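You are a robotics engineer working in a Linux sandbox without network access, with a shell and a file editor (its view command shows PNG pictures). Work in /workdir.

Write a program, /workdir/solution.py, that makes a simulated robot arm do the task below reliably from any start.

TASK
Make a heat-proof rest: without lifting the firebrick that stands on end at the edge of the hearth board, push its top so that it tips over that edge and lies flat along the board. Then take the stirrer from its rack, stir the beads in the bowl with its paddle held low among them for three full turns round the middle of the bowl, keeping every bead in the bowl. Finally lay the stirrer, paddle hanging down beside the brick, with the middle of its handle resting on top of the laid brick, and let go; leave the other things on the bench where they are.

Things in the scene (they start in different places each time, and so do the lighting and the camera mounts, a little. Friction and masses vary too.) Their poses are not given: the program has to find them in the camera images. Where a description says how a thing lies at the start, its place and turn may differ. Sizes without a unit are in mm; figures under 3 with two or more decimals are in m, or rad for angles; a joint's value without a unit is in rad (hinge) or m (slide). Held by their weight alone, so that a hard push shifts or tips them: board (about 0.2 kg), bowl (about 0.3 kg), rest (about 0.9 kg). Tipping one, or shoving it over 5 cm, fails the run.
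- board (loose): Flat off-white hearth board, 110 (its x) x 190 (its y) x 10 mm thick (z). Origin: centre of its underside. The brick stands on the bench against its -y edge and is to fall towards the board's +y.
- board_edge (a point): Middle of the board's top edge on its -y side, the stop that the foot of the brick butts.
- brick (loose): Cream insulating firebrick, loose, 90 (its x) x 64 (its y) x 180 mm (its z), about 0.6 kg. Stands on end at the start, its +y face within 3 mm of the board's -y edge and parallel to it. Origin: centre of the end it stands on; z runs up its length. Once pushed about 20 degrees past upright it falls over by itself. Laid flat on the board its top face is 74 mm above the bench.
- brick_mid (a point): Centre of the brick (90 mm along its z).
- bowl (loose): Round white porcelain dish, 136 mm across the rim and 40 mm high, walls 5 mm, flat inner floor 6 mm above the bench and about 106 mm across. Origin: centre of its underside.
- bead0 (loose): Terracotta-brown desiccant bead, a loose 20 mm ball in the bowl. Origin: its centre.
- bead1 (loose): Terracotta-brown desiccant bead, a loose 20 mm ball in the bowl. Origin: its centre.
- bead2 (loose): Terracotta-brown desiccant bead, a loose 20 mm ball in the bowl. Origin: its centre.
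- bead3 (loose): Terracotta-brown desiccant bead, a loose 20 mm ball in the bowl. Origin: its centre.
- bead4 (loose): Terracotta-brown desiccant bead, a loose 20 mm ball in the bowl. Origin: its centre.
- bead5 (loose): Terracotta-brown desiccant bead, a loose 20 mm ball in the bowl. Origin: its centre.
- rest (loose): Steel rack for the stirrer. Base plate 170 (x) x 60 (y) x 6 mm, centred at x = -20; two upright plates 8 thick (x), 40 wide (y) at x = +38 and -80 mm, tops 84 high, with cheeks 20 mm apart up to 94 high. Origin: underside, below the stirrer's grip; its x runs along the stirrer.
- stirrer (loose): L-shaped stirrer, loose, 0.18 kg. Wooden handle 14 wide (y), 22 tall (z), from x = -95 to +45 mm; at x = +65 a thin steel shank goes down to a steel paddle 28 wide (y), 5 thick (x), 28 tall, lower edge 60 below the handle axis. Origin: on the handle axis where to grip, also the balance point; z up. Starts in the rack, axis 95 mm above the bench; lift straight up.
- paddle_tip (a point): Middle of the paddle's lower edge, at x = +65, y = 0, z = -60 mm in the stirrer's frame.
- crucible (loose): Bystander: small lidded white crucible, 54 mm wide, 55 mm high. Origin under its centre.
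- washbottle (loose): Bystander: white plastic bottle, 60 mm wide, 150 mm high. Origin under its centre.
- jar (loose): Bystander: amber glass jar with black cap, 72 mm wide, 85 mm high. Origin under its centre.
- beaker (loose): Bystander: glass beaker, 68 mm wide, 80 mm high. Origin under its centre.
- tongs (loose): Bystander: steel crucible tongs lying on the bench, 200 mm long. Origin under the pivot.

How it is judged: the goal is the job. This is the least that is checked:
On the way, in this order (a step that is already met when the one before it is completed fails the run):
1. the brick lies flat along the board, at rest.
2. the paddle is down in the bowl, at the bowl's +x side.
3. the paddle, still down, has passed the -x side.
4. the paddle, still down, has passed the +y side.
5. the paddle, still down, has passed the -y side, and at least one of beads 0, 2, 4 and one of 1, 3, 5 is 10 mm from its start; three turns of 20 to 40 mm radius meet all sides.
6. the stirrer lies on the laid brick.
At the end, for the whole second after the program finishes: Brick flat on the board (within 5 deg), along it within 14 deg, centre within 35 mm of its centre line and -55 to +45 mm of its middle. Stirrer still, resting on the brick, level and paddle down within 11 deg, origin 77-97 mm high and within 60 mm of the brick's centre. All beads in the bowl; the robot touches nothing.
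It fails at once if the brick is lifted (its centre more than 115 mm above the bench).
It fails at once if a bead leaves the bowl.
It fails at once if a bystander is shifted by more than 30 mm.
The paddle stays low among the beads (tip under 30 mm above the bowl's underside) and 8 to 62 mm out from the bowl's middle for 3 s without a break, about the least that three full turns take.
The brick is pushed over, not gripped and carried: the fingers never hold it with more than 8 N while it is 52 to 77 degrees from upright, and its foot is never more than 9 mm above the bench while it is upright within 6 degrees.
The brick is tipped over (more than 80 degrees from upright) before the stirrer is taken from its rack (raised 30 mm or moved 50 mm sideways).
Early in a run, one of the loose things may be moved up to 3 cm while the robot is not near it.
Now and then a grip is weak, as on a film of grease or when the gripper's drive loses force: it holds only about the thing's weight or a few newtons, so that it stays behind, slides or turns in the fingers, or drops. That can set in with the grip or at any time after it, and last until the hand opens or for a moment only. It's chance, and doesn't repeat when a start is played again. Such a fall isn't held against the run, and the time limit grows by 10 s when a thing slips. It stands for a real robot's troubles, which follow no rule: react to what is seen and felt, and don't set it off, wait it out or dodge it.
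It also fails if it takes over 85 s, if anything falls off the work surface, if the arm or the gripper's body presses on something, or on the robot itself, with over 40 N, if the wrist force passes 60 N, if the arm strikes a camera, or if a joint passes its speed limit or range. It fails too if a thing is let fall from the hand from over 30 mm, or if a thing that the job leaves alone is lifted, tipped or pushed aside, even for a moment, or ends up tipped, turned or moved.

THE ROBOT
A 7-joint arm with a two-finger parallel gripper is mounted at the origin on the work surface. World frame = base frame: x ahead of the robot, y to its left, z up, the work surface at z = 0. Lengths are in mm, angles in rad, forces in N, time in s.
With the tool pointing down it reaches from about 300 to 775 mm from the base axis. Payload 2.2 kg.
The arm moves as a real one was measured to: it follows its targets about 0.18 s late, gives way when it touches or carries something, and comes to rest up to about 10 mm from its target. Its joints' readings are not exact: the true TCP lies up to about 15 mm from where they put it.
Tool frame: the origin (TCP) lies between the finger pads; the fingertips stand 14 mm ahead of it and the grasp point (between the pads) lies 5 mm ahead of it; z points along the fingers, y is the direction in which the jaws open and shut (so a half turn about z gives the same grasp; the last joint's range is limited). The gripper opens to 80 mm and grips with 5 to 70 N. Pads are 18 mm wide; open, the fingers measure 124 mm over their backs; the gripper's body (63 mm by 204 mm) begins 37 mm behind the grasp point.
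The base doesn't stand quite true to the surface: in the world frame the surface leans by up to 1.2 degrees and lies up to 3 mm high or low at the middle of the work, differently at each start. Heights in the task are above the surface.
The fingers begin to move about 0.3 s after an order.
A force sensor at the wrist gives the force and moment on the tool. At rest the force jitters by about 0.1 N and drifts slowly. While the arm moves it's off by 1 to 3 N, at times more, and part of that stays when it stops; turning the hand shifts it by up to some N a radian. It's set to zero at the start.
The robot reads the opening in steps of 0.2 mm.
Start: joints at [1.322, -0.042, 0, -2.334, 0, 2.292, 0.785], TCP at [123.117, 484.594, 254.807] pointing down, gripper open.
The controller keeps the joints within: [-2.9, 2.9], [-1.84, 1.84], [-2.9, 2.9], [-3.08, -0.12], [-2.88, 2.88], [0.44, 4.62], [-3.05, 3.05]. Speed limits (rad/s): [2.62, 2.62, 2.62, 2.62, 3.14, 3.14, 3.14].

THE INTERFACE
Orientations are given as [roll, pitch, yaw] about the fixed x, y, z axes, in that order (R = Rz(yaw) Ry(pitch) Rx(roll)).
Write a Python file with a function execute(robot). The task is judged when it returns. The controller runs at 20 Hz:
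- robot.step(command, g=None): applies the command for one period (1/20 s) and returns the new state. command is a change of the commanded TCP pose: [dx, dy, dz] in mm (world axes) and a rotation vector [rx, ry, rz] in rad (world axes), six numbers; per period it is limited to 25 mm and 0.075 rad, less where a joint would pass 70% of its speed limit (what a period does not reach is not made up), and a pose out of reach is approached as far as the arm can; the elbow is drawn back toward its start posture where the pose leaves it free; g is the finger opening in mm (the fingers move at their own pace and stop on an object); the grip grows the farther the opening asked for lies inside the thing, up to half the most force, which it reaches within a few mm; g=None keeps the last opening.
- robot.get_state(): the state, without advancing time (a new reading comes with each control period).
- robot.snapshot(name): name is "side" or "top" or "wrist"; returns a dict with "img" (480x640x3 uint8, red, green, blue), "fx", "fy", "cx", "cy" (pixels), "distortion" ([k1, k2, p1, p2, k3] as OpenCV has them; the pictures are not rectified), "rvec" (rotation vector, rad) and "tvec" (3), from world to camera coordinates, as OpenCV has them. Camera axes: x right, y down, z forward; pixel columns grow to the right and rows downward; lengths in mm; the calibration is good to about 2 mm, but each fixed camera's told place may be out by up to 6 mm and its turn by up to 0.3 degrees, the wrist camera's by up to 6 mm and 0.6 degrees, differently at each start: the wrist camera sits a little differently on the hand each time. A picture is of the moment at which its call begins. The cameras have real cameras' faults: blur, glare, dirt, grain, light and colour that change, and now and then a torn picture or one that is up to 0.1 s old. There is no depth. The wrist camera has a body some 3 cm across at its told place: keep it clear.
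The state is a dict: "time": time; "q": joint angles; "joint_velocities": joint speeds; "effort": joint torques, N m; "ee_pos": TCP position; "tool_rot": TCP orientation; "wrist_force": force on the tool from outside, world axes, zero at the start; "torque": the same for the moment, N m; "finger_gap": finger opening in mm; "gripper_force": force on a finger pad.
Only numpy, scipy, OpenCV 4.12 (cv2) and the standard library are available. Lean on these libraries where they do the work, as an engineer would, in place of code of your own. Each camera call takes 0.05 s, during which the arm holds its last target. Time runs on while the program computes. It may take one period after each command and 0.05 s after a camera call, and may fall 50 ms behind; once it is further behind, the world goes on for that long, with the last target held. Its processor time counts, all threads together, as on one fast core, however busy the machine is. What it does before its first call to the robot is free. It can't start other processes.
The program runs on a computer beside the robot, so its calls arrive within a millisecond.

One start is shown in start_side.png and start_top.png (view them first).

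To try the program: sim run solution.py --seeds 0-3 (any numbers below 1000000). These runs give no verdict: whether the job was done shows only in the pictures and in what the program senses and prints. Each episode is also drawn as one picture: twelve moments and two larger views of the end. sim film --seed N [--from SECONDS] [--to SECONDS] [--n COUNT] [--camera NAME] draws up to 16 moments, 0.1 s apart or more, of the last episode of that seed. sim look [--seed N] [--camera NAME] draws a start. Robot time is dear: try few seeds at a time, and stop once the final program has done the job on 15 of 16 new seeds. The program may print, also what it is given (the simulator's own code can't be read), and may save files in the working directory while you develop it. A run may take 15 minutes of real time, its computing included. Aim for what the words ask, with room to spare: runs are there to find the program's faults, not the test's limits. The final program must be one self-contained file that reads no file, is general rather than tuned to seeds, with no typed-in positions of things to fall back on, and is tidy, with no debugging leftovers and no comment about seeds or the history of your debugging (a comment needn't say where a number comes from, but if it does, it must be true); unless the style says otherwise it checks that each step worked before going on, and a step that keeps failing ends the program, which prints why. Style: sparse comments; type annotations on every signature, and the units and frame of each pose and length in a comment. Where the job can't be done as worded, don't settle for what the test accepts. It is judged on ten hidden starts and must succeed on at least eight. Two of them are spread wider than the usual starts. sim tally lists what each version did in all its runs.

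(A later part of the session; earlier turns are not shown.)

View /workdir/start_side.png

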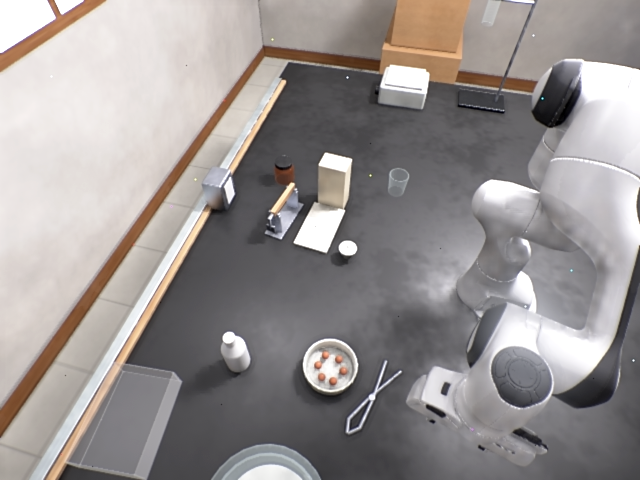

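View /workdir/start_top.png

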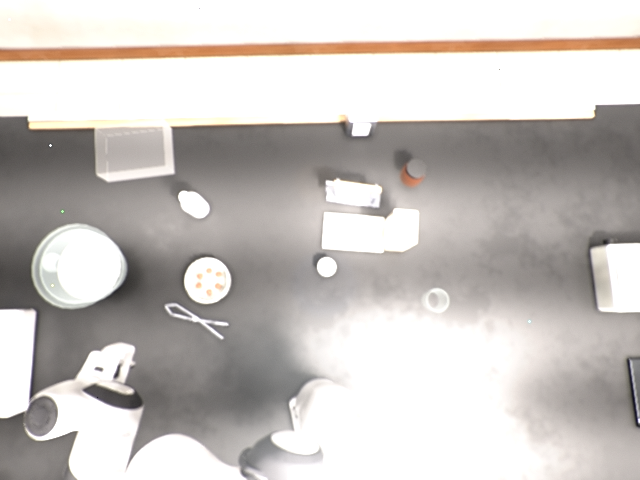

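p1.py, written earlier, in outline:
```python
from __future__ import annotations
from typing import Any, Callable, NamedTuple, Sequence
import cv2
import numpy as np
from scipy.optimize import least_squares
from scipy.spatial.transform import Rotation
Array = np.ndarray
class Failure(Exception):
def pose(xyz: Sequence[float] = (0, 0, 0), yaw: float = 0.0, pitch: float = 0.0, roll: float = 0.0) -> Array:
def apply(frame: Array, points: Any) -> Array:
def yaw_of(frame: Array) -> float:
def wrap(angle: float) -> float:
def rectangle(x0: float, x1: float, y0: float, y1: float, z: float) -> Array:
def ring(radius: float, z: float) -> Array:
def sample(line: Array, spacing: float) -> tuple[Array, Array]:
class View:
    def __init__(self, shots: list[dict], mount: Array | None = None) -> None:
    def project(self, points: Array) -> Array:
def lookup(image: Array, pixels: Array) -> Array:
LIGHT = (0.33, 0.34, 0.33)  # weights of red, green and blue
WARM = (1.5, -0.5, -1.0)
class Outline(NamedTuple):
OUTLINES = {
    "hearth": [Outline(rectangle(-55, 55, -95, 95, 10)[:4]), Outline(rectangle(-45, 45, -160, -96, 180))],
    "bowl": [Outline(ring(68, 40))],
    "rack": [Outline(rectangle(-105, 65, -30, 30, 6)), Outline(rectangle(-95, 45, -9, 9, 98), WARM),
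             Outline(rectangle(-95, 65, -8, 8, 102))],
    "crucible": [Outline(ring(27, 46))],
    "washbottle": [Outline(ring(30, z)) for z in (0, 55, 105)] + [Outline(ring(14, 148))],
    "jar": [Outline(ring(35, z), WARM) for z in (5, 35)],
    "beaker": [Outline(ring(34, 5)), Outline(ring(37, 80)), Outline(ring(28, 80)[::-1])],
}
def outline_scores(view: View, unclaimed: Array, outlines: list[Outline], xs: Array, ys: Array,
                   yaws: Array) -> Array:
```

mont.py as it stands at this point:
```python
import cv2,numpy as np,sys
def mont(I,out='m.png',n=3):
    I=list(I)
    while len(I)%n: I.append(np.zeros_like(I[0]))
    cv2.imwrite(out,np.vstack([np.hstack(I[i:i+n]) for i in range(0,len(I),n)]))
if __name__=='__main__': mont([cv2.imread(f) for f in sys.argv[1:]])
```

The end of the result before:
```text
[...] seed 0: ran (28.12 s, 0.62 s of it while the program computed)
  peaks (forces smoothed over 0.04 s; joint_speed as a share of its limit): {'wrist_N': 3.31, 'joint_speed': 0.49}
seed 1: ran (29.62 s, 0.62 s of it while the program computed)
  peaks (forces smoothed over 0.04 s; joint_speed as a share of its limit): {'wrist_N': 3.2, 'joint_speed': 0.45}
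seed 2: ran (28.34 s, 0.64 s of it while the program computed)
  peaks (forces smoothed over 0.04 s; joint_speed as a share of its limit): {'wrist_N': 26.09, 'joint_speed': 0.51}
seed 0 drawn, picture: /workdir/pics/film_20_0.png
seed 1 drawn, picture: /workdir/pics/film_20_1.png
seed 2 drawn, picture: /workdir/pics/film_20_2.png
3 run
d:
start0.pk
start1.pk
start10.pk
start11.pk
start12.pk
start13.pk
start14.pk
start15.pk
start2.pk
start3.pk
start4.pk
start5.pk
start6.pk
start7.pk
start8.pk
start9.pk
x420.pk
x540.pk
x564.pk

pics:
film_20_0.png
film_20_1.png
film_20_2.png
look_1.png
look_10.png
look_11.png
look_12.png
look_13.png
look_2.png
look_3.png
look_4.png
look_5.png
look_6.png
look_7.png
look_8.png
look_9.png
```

```bash
cd /workdir; cat > plot.py <<'E'
import numpy as np,cv2
def plot(t,rows,out='p.png',W=1700,H=200):
    ims=[]
    for name,Y in rows:
        Y=np.array(Y).reshape(len(t),-1); im=np.full((H,W,3),255,'uint8'); lo,hi=Y.min(),Y.max()+1e-9
        X=(t-t[0])/(t[-1]-t[0])*(W-1); f=lambda y:(H-5)-(y-lo)/(hi-lo)*(H-10)
        for s in range(int(t[0])+1,int(t[-1])+1):
            x=int((s-t[0])/(t[-1]-t[0])*(W-1)); cv2.line(im,(x,0),(x,H),(230,)*3); cv2.putText(im,str(s),(x,H-3),0,.35,0)
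        cv2.line(im,(0,int(f(0))),(W,int(f(0))),(180,)*3)
        for y,c in zip(Y.T,[(0,0,255),(0,160,0),(255,0,0),(0,0,0)]): cv2.polylines(im,[np.int32(np.c_[X,f(y)])],False,c,1,cv2.LINE_AA)
        cv2.putText(im,f'{name} [{lo:.3f},{hi:.3f}]',(5,15),0,.5,0); im[0]=0; ims.append(im)
    cv2.imwrite(out,np.vstack(ims))
def plog(L,out='p.png'):
    plot(L[:,0],[('pos',L[:,7:10]),('err',np.clip(L[:,7:10]-L[:,1:4],-12,12)),('rerr',np.clip(L[:,10:13]-L[:,4:7],-.05,.05)),('F',L[:,13:16]),('T',L[:,16:19]),('gap,f',L[:,19:21])],out)
E
python3 -c "
import pickle
from p1 import *
from mont import mont
from plot import *
I=[]
for n in (540,420):
    D,L=pickle.load(open(f'd/x{n}.pk','rb'))
    mont([View(D[k][0]).img.astype('uint8')[...,::-1] for k in 'h h2 laid r1 r2 r3 r4 held b'.split()],f'm{n}.png')
plog(L)"
```

View /workdir/m540.png

View /workdir/m420.png

View /workdir/p.png

View /workdir/pics/film_20_2.png

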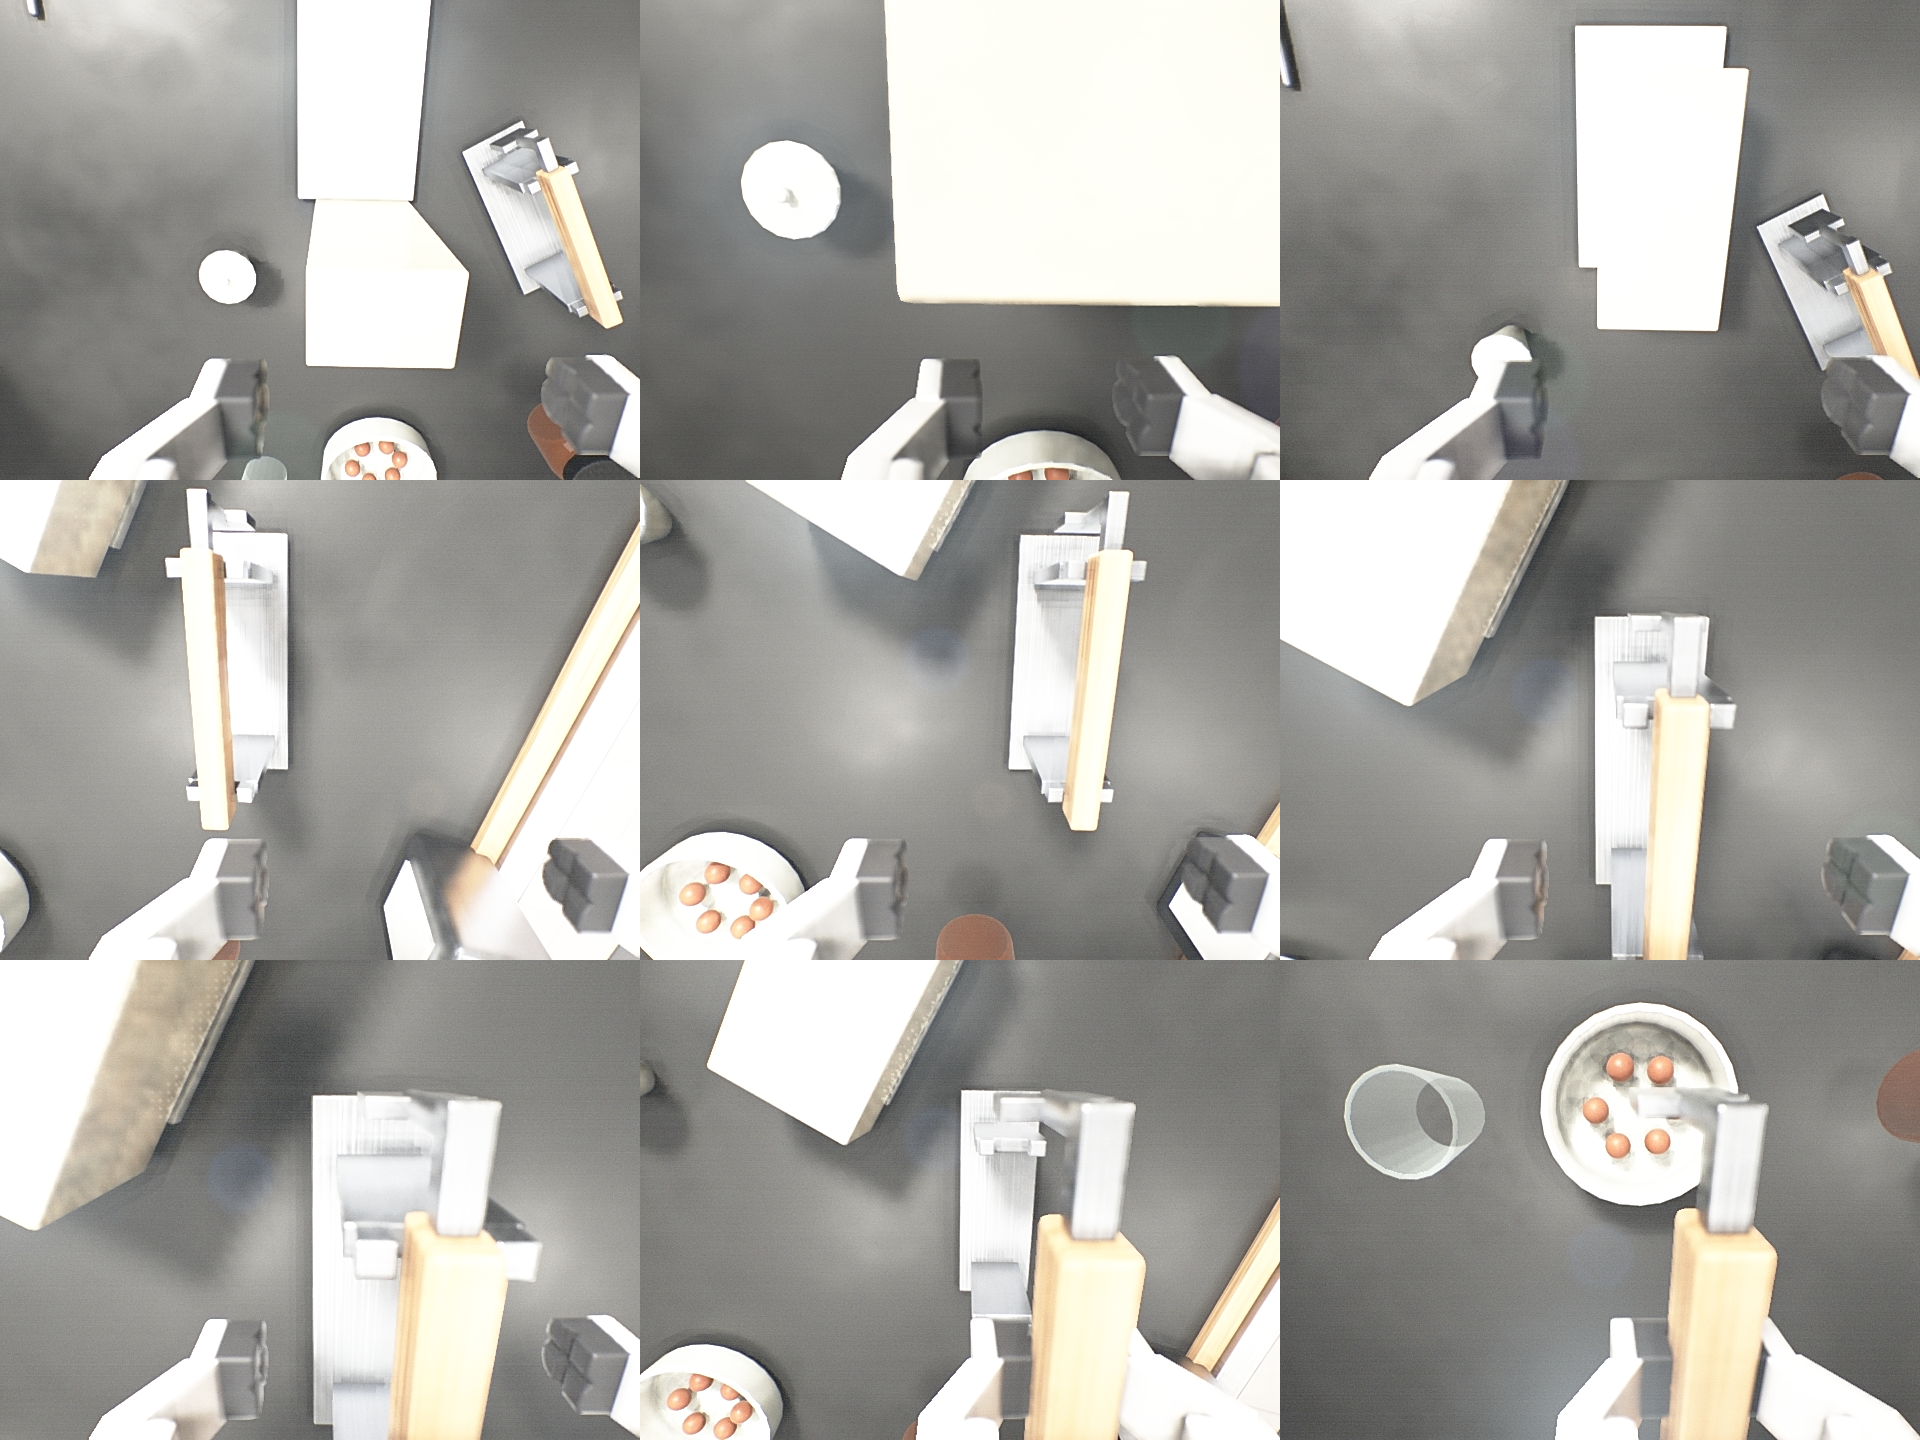

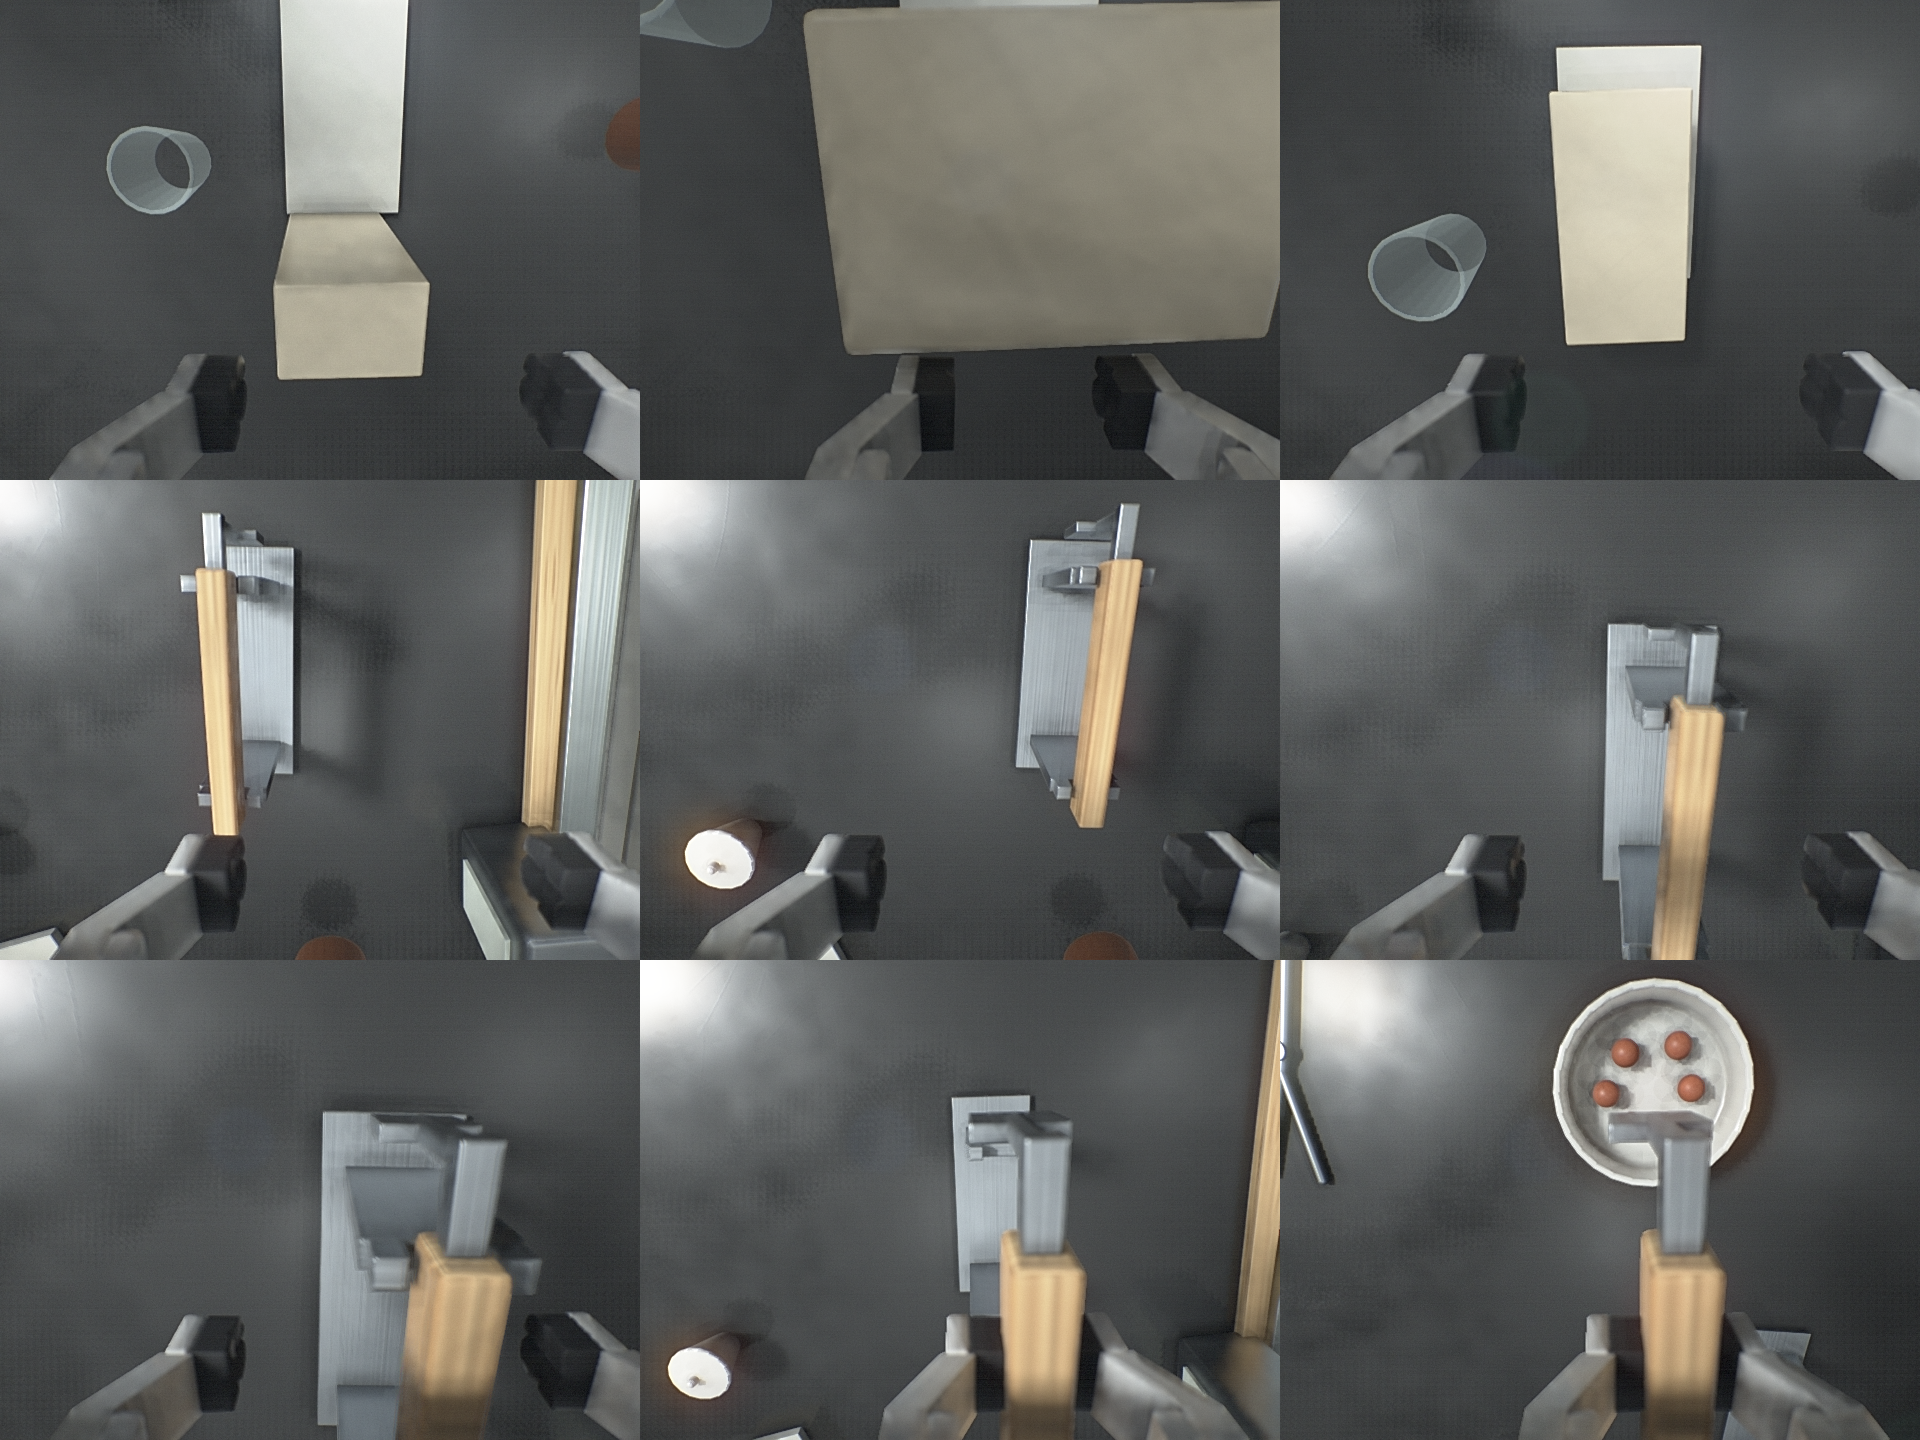

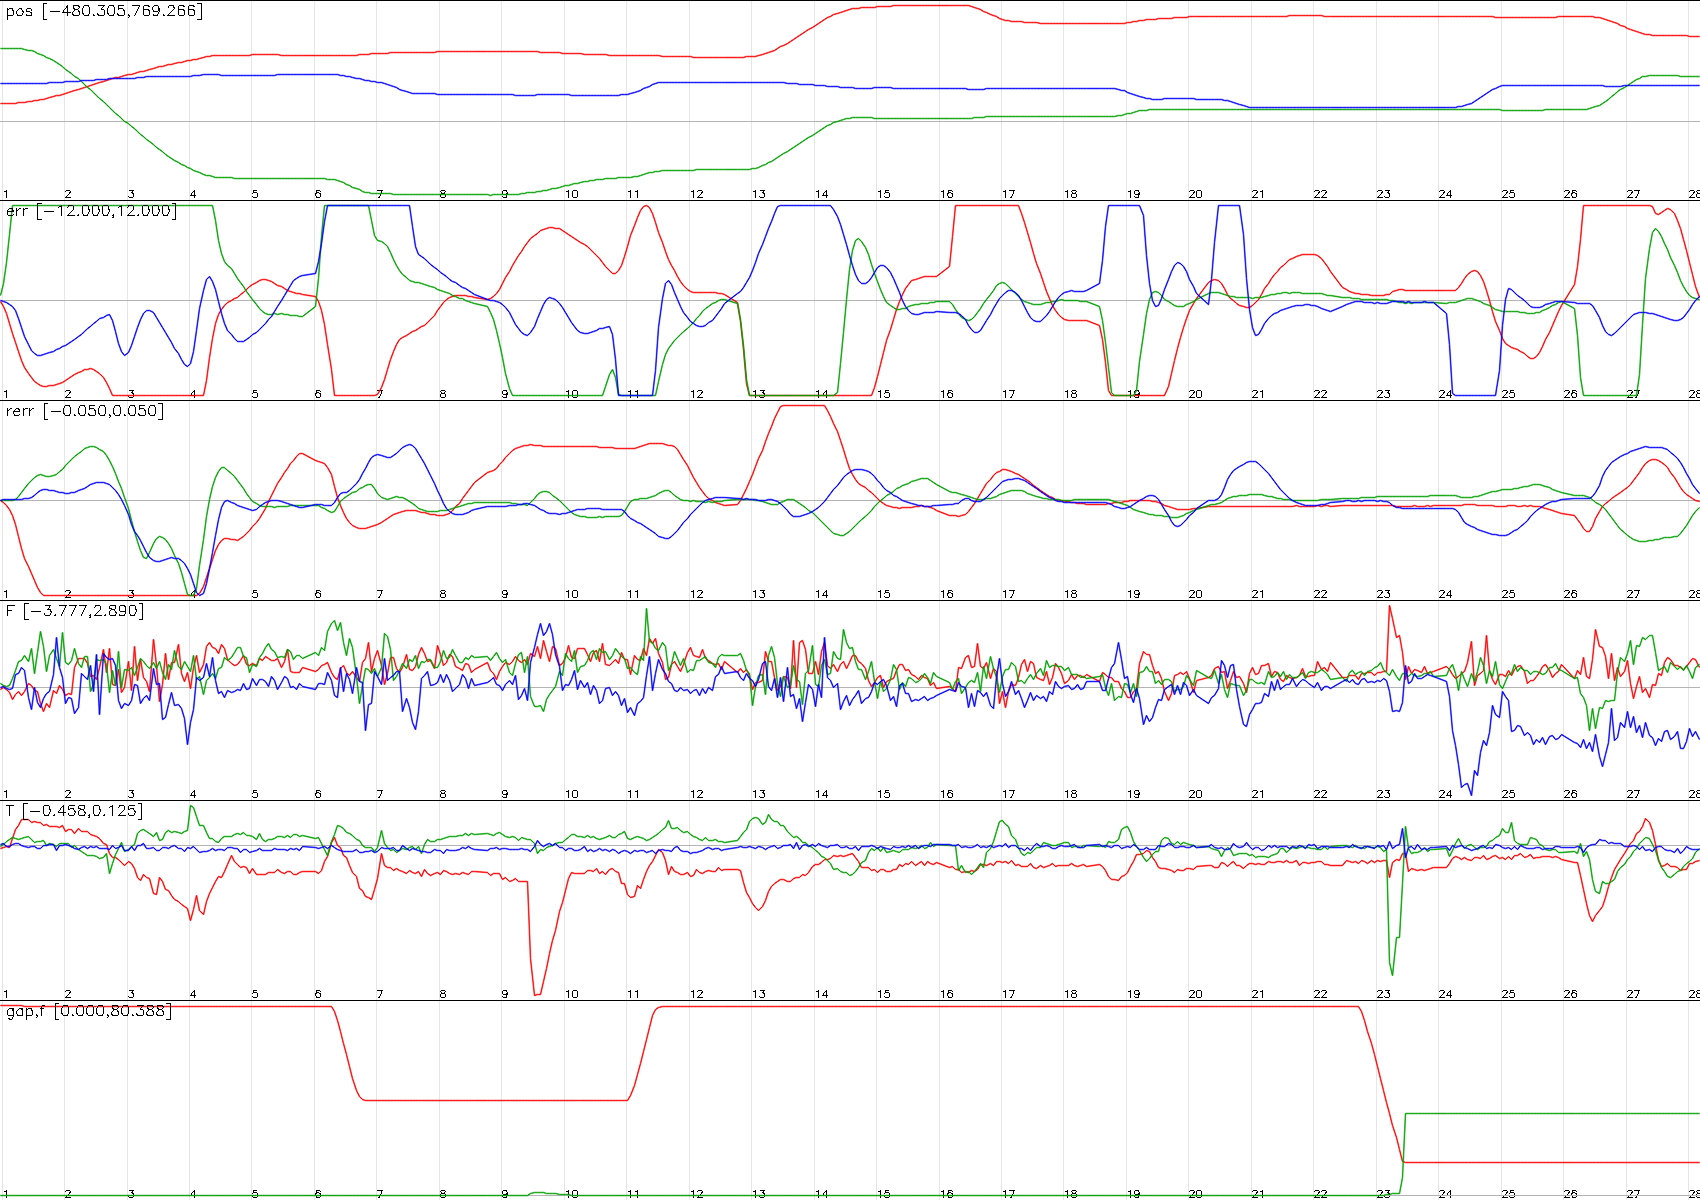

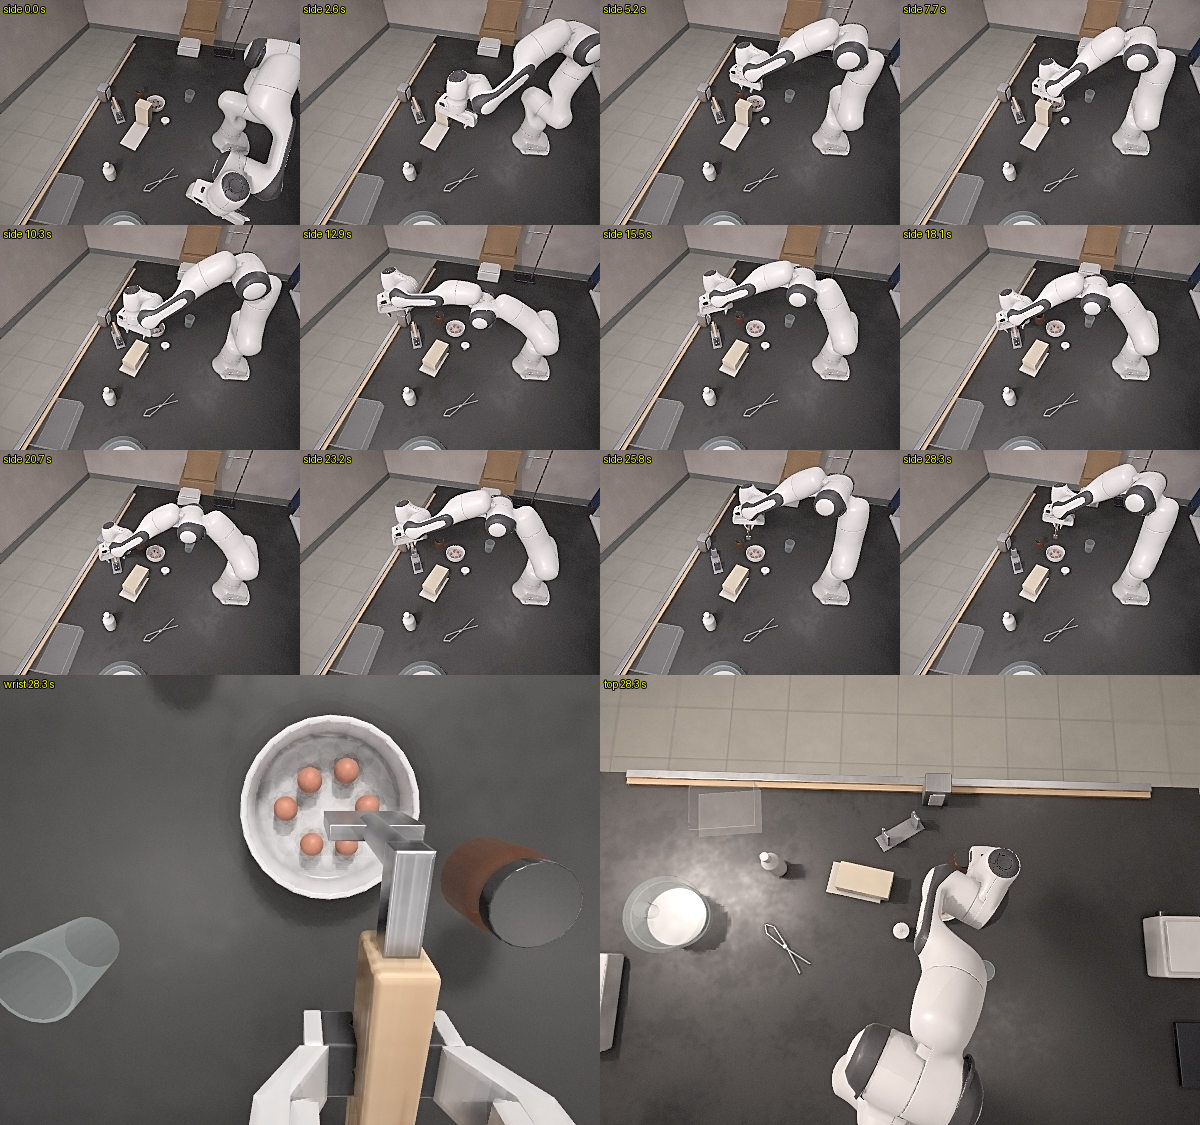

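```bash
cd /workdir; cat > x2.py <<'E'

import pickle
def execute(robot):
    L=[]; arm=Arm(robot); C=[arm.aimed()]
    class Rb:
        get_state=robot.get_state
        def step(self,c,g):
            s=robot.step(c,g); n=C[0].copy(); n[:3,3]+=c[:3]; n[:3,:3]=Rotation.from_rotvec(c[3:]).as_matrix()@n[:3,:3]; C[0]=n
            L.append((s,n,arm.hand()))
    arm.robot=Rb(); arm.robot.get_state=robot.get_state
    for p in ((500,280,290),(420,-250,290)):
        arm.move(pose(p,1.57)); arm.wait(1); a0=arm.aim.copy()
        for T in (3,1.8):
            for t in np.arange(0,T*1.0,.05):
                a=2*np.pi*t/T; arm.step(a0+[25*np.cos(a)-25,25*np.sin(a),0,0,0,0])
        arm.wait(.7); arm.move(pose(p,1.9,.3)@pose((0,0,60)),100);arm.wait(.7); arm.move(pose(p,1.57),100); arm.wait(.7)
    pickle.dump(L,open('d/id%d.pk'%(L[-1][0]['ee_pos'][0]*100),'wb'))
E
cat p1.py p3.py x2.py > dev.py; sim run dev.py --seeds 0-2 | grep ran
cat > id.py <<'E'
import pickle,glob
from p1 import *
exec(open('p3.py').read())
from plot import *
np.set_printoptions(precision=4,suppress=True,linewidth=150)
DH=[(0,333,0),(0,0,-1),(0,316,1),(82.5,0,1),(-82.5,384,-1),(0,0,1),(88,0,1)]
def fk(q):
    T=np.eye(4);F=[]
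    for (a,d,al),t in zip(DH,q): T=T@pose((a,0,0),roll=al*np.pi/2)@pose((0,0,d),t);F.append(T)
    T=T@pose((0,0,107+LL),-np.pi/4)
    return T@DOWN,np.array([[*np.cross(f[:3,2],T[:3,3]-f[:3,3]),*f[:3,2]] for f in F]).T
LL=98.4
for f in sorted(glob.glob('d/id*.pk')):
    L=pickle.load(open(f,'rb'))
    print([difference(fk(s['q'])[0],h) for s,c,h in L[::200]])
    q=np.array([s['q'] for s,_,_ in L]);qd=np.array([s['joint_velocities'] for s,_,_ in L]);t=np.array([s['time'] for s,_,_ in L])
    J=np.array([fk(x)[1] for x in q]);E=np.array([difference(c,h) for _,c,h in L])
    W=np.array([1,1,1,1000,1000,1000])
    qc=q[0].copy();Q=[]
    for (s,c,h),qq in zip(L,np.vstack([q[3:],q[-3:]])):
        for _ in range(3):
            T,j=fk(qc);P=np.linalg.pinv(j*W[:,None]);qc=qc+P@(difference(c,T)*W)+(np.eye(7)-P@(j*W[:,None]))@(q[0]-qc)*0.05
        Q.append(qc)
    Q=np.array(Q); np.savez(f[:-3],t=t,q=q,Q=Q,qd=qd)
plot(t,[(f'q{i+1}',np.clip(np.c_[Q[:,i]-q[:,i],qd[:,i]*.15,Q[:,i]-q[:,i]-qd[:,i]*.15],-.04,.04)) for i in range(7)])
D,L=pickle.load(open('d/x564.pk','rb'));k=np.linalg.norm(L[:,13:16],axis=1)>5;print(L[k][::3][:,[0,7,8,9,13,14,15,16,17,18,19]].round(2))
E
python3 id.py
```

View /workdir/p.png

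```text
seed 0: ran (24.5 s)
seed 1: ran (24.5 s)
seed 2: ran (24.5 s)
[array([-0.0001, -0.0003,  0.2   , -0.    , -0.    ,  0.    ]), array([-0.0189,  0.0514,  0.1924, -0.    ,  0.    ,  0.    ]), array([0.0007, 0.0028, 0.2   , 0.    , 0.    , 0.    ])]
[array([-0.0001, -0.0003,  0.2   , -0.    , -0.    ,  0.    ]), array([-0.0189,  0.0514,  0.1924, -0.    ,  0.    ,  0.    ]), array([0.0007, 0.0028, 0.2   , 0.    , 0.    , 0.    ])]
[array([-0.0001, -0.0003,  0.2   , -0.    , -0.    ,  0.    ]), array([-0.0189,  0.0514,  0.1924, -0.    ,  0.    ,  0.    ]), array([0.0007, 0.0028, 0.2   , 0.    , 0.    , 0.    ])]
[[ 12.34 726.5   18.11  90.72  -2.17   0.26  -4.6   -0.12  -0.08   0.01  79.93]]
```

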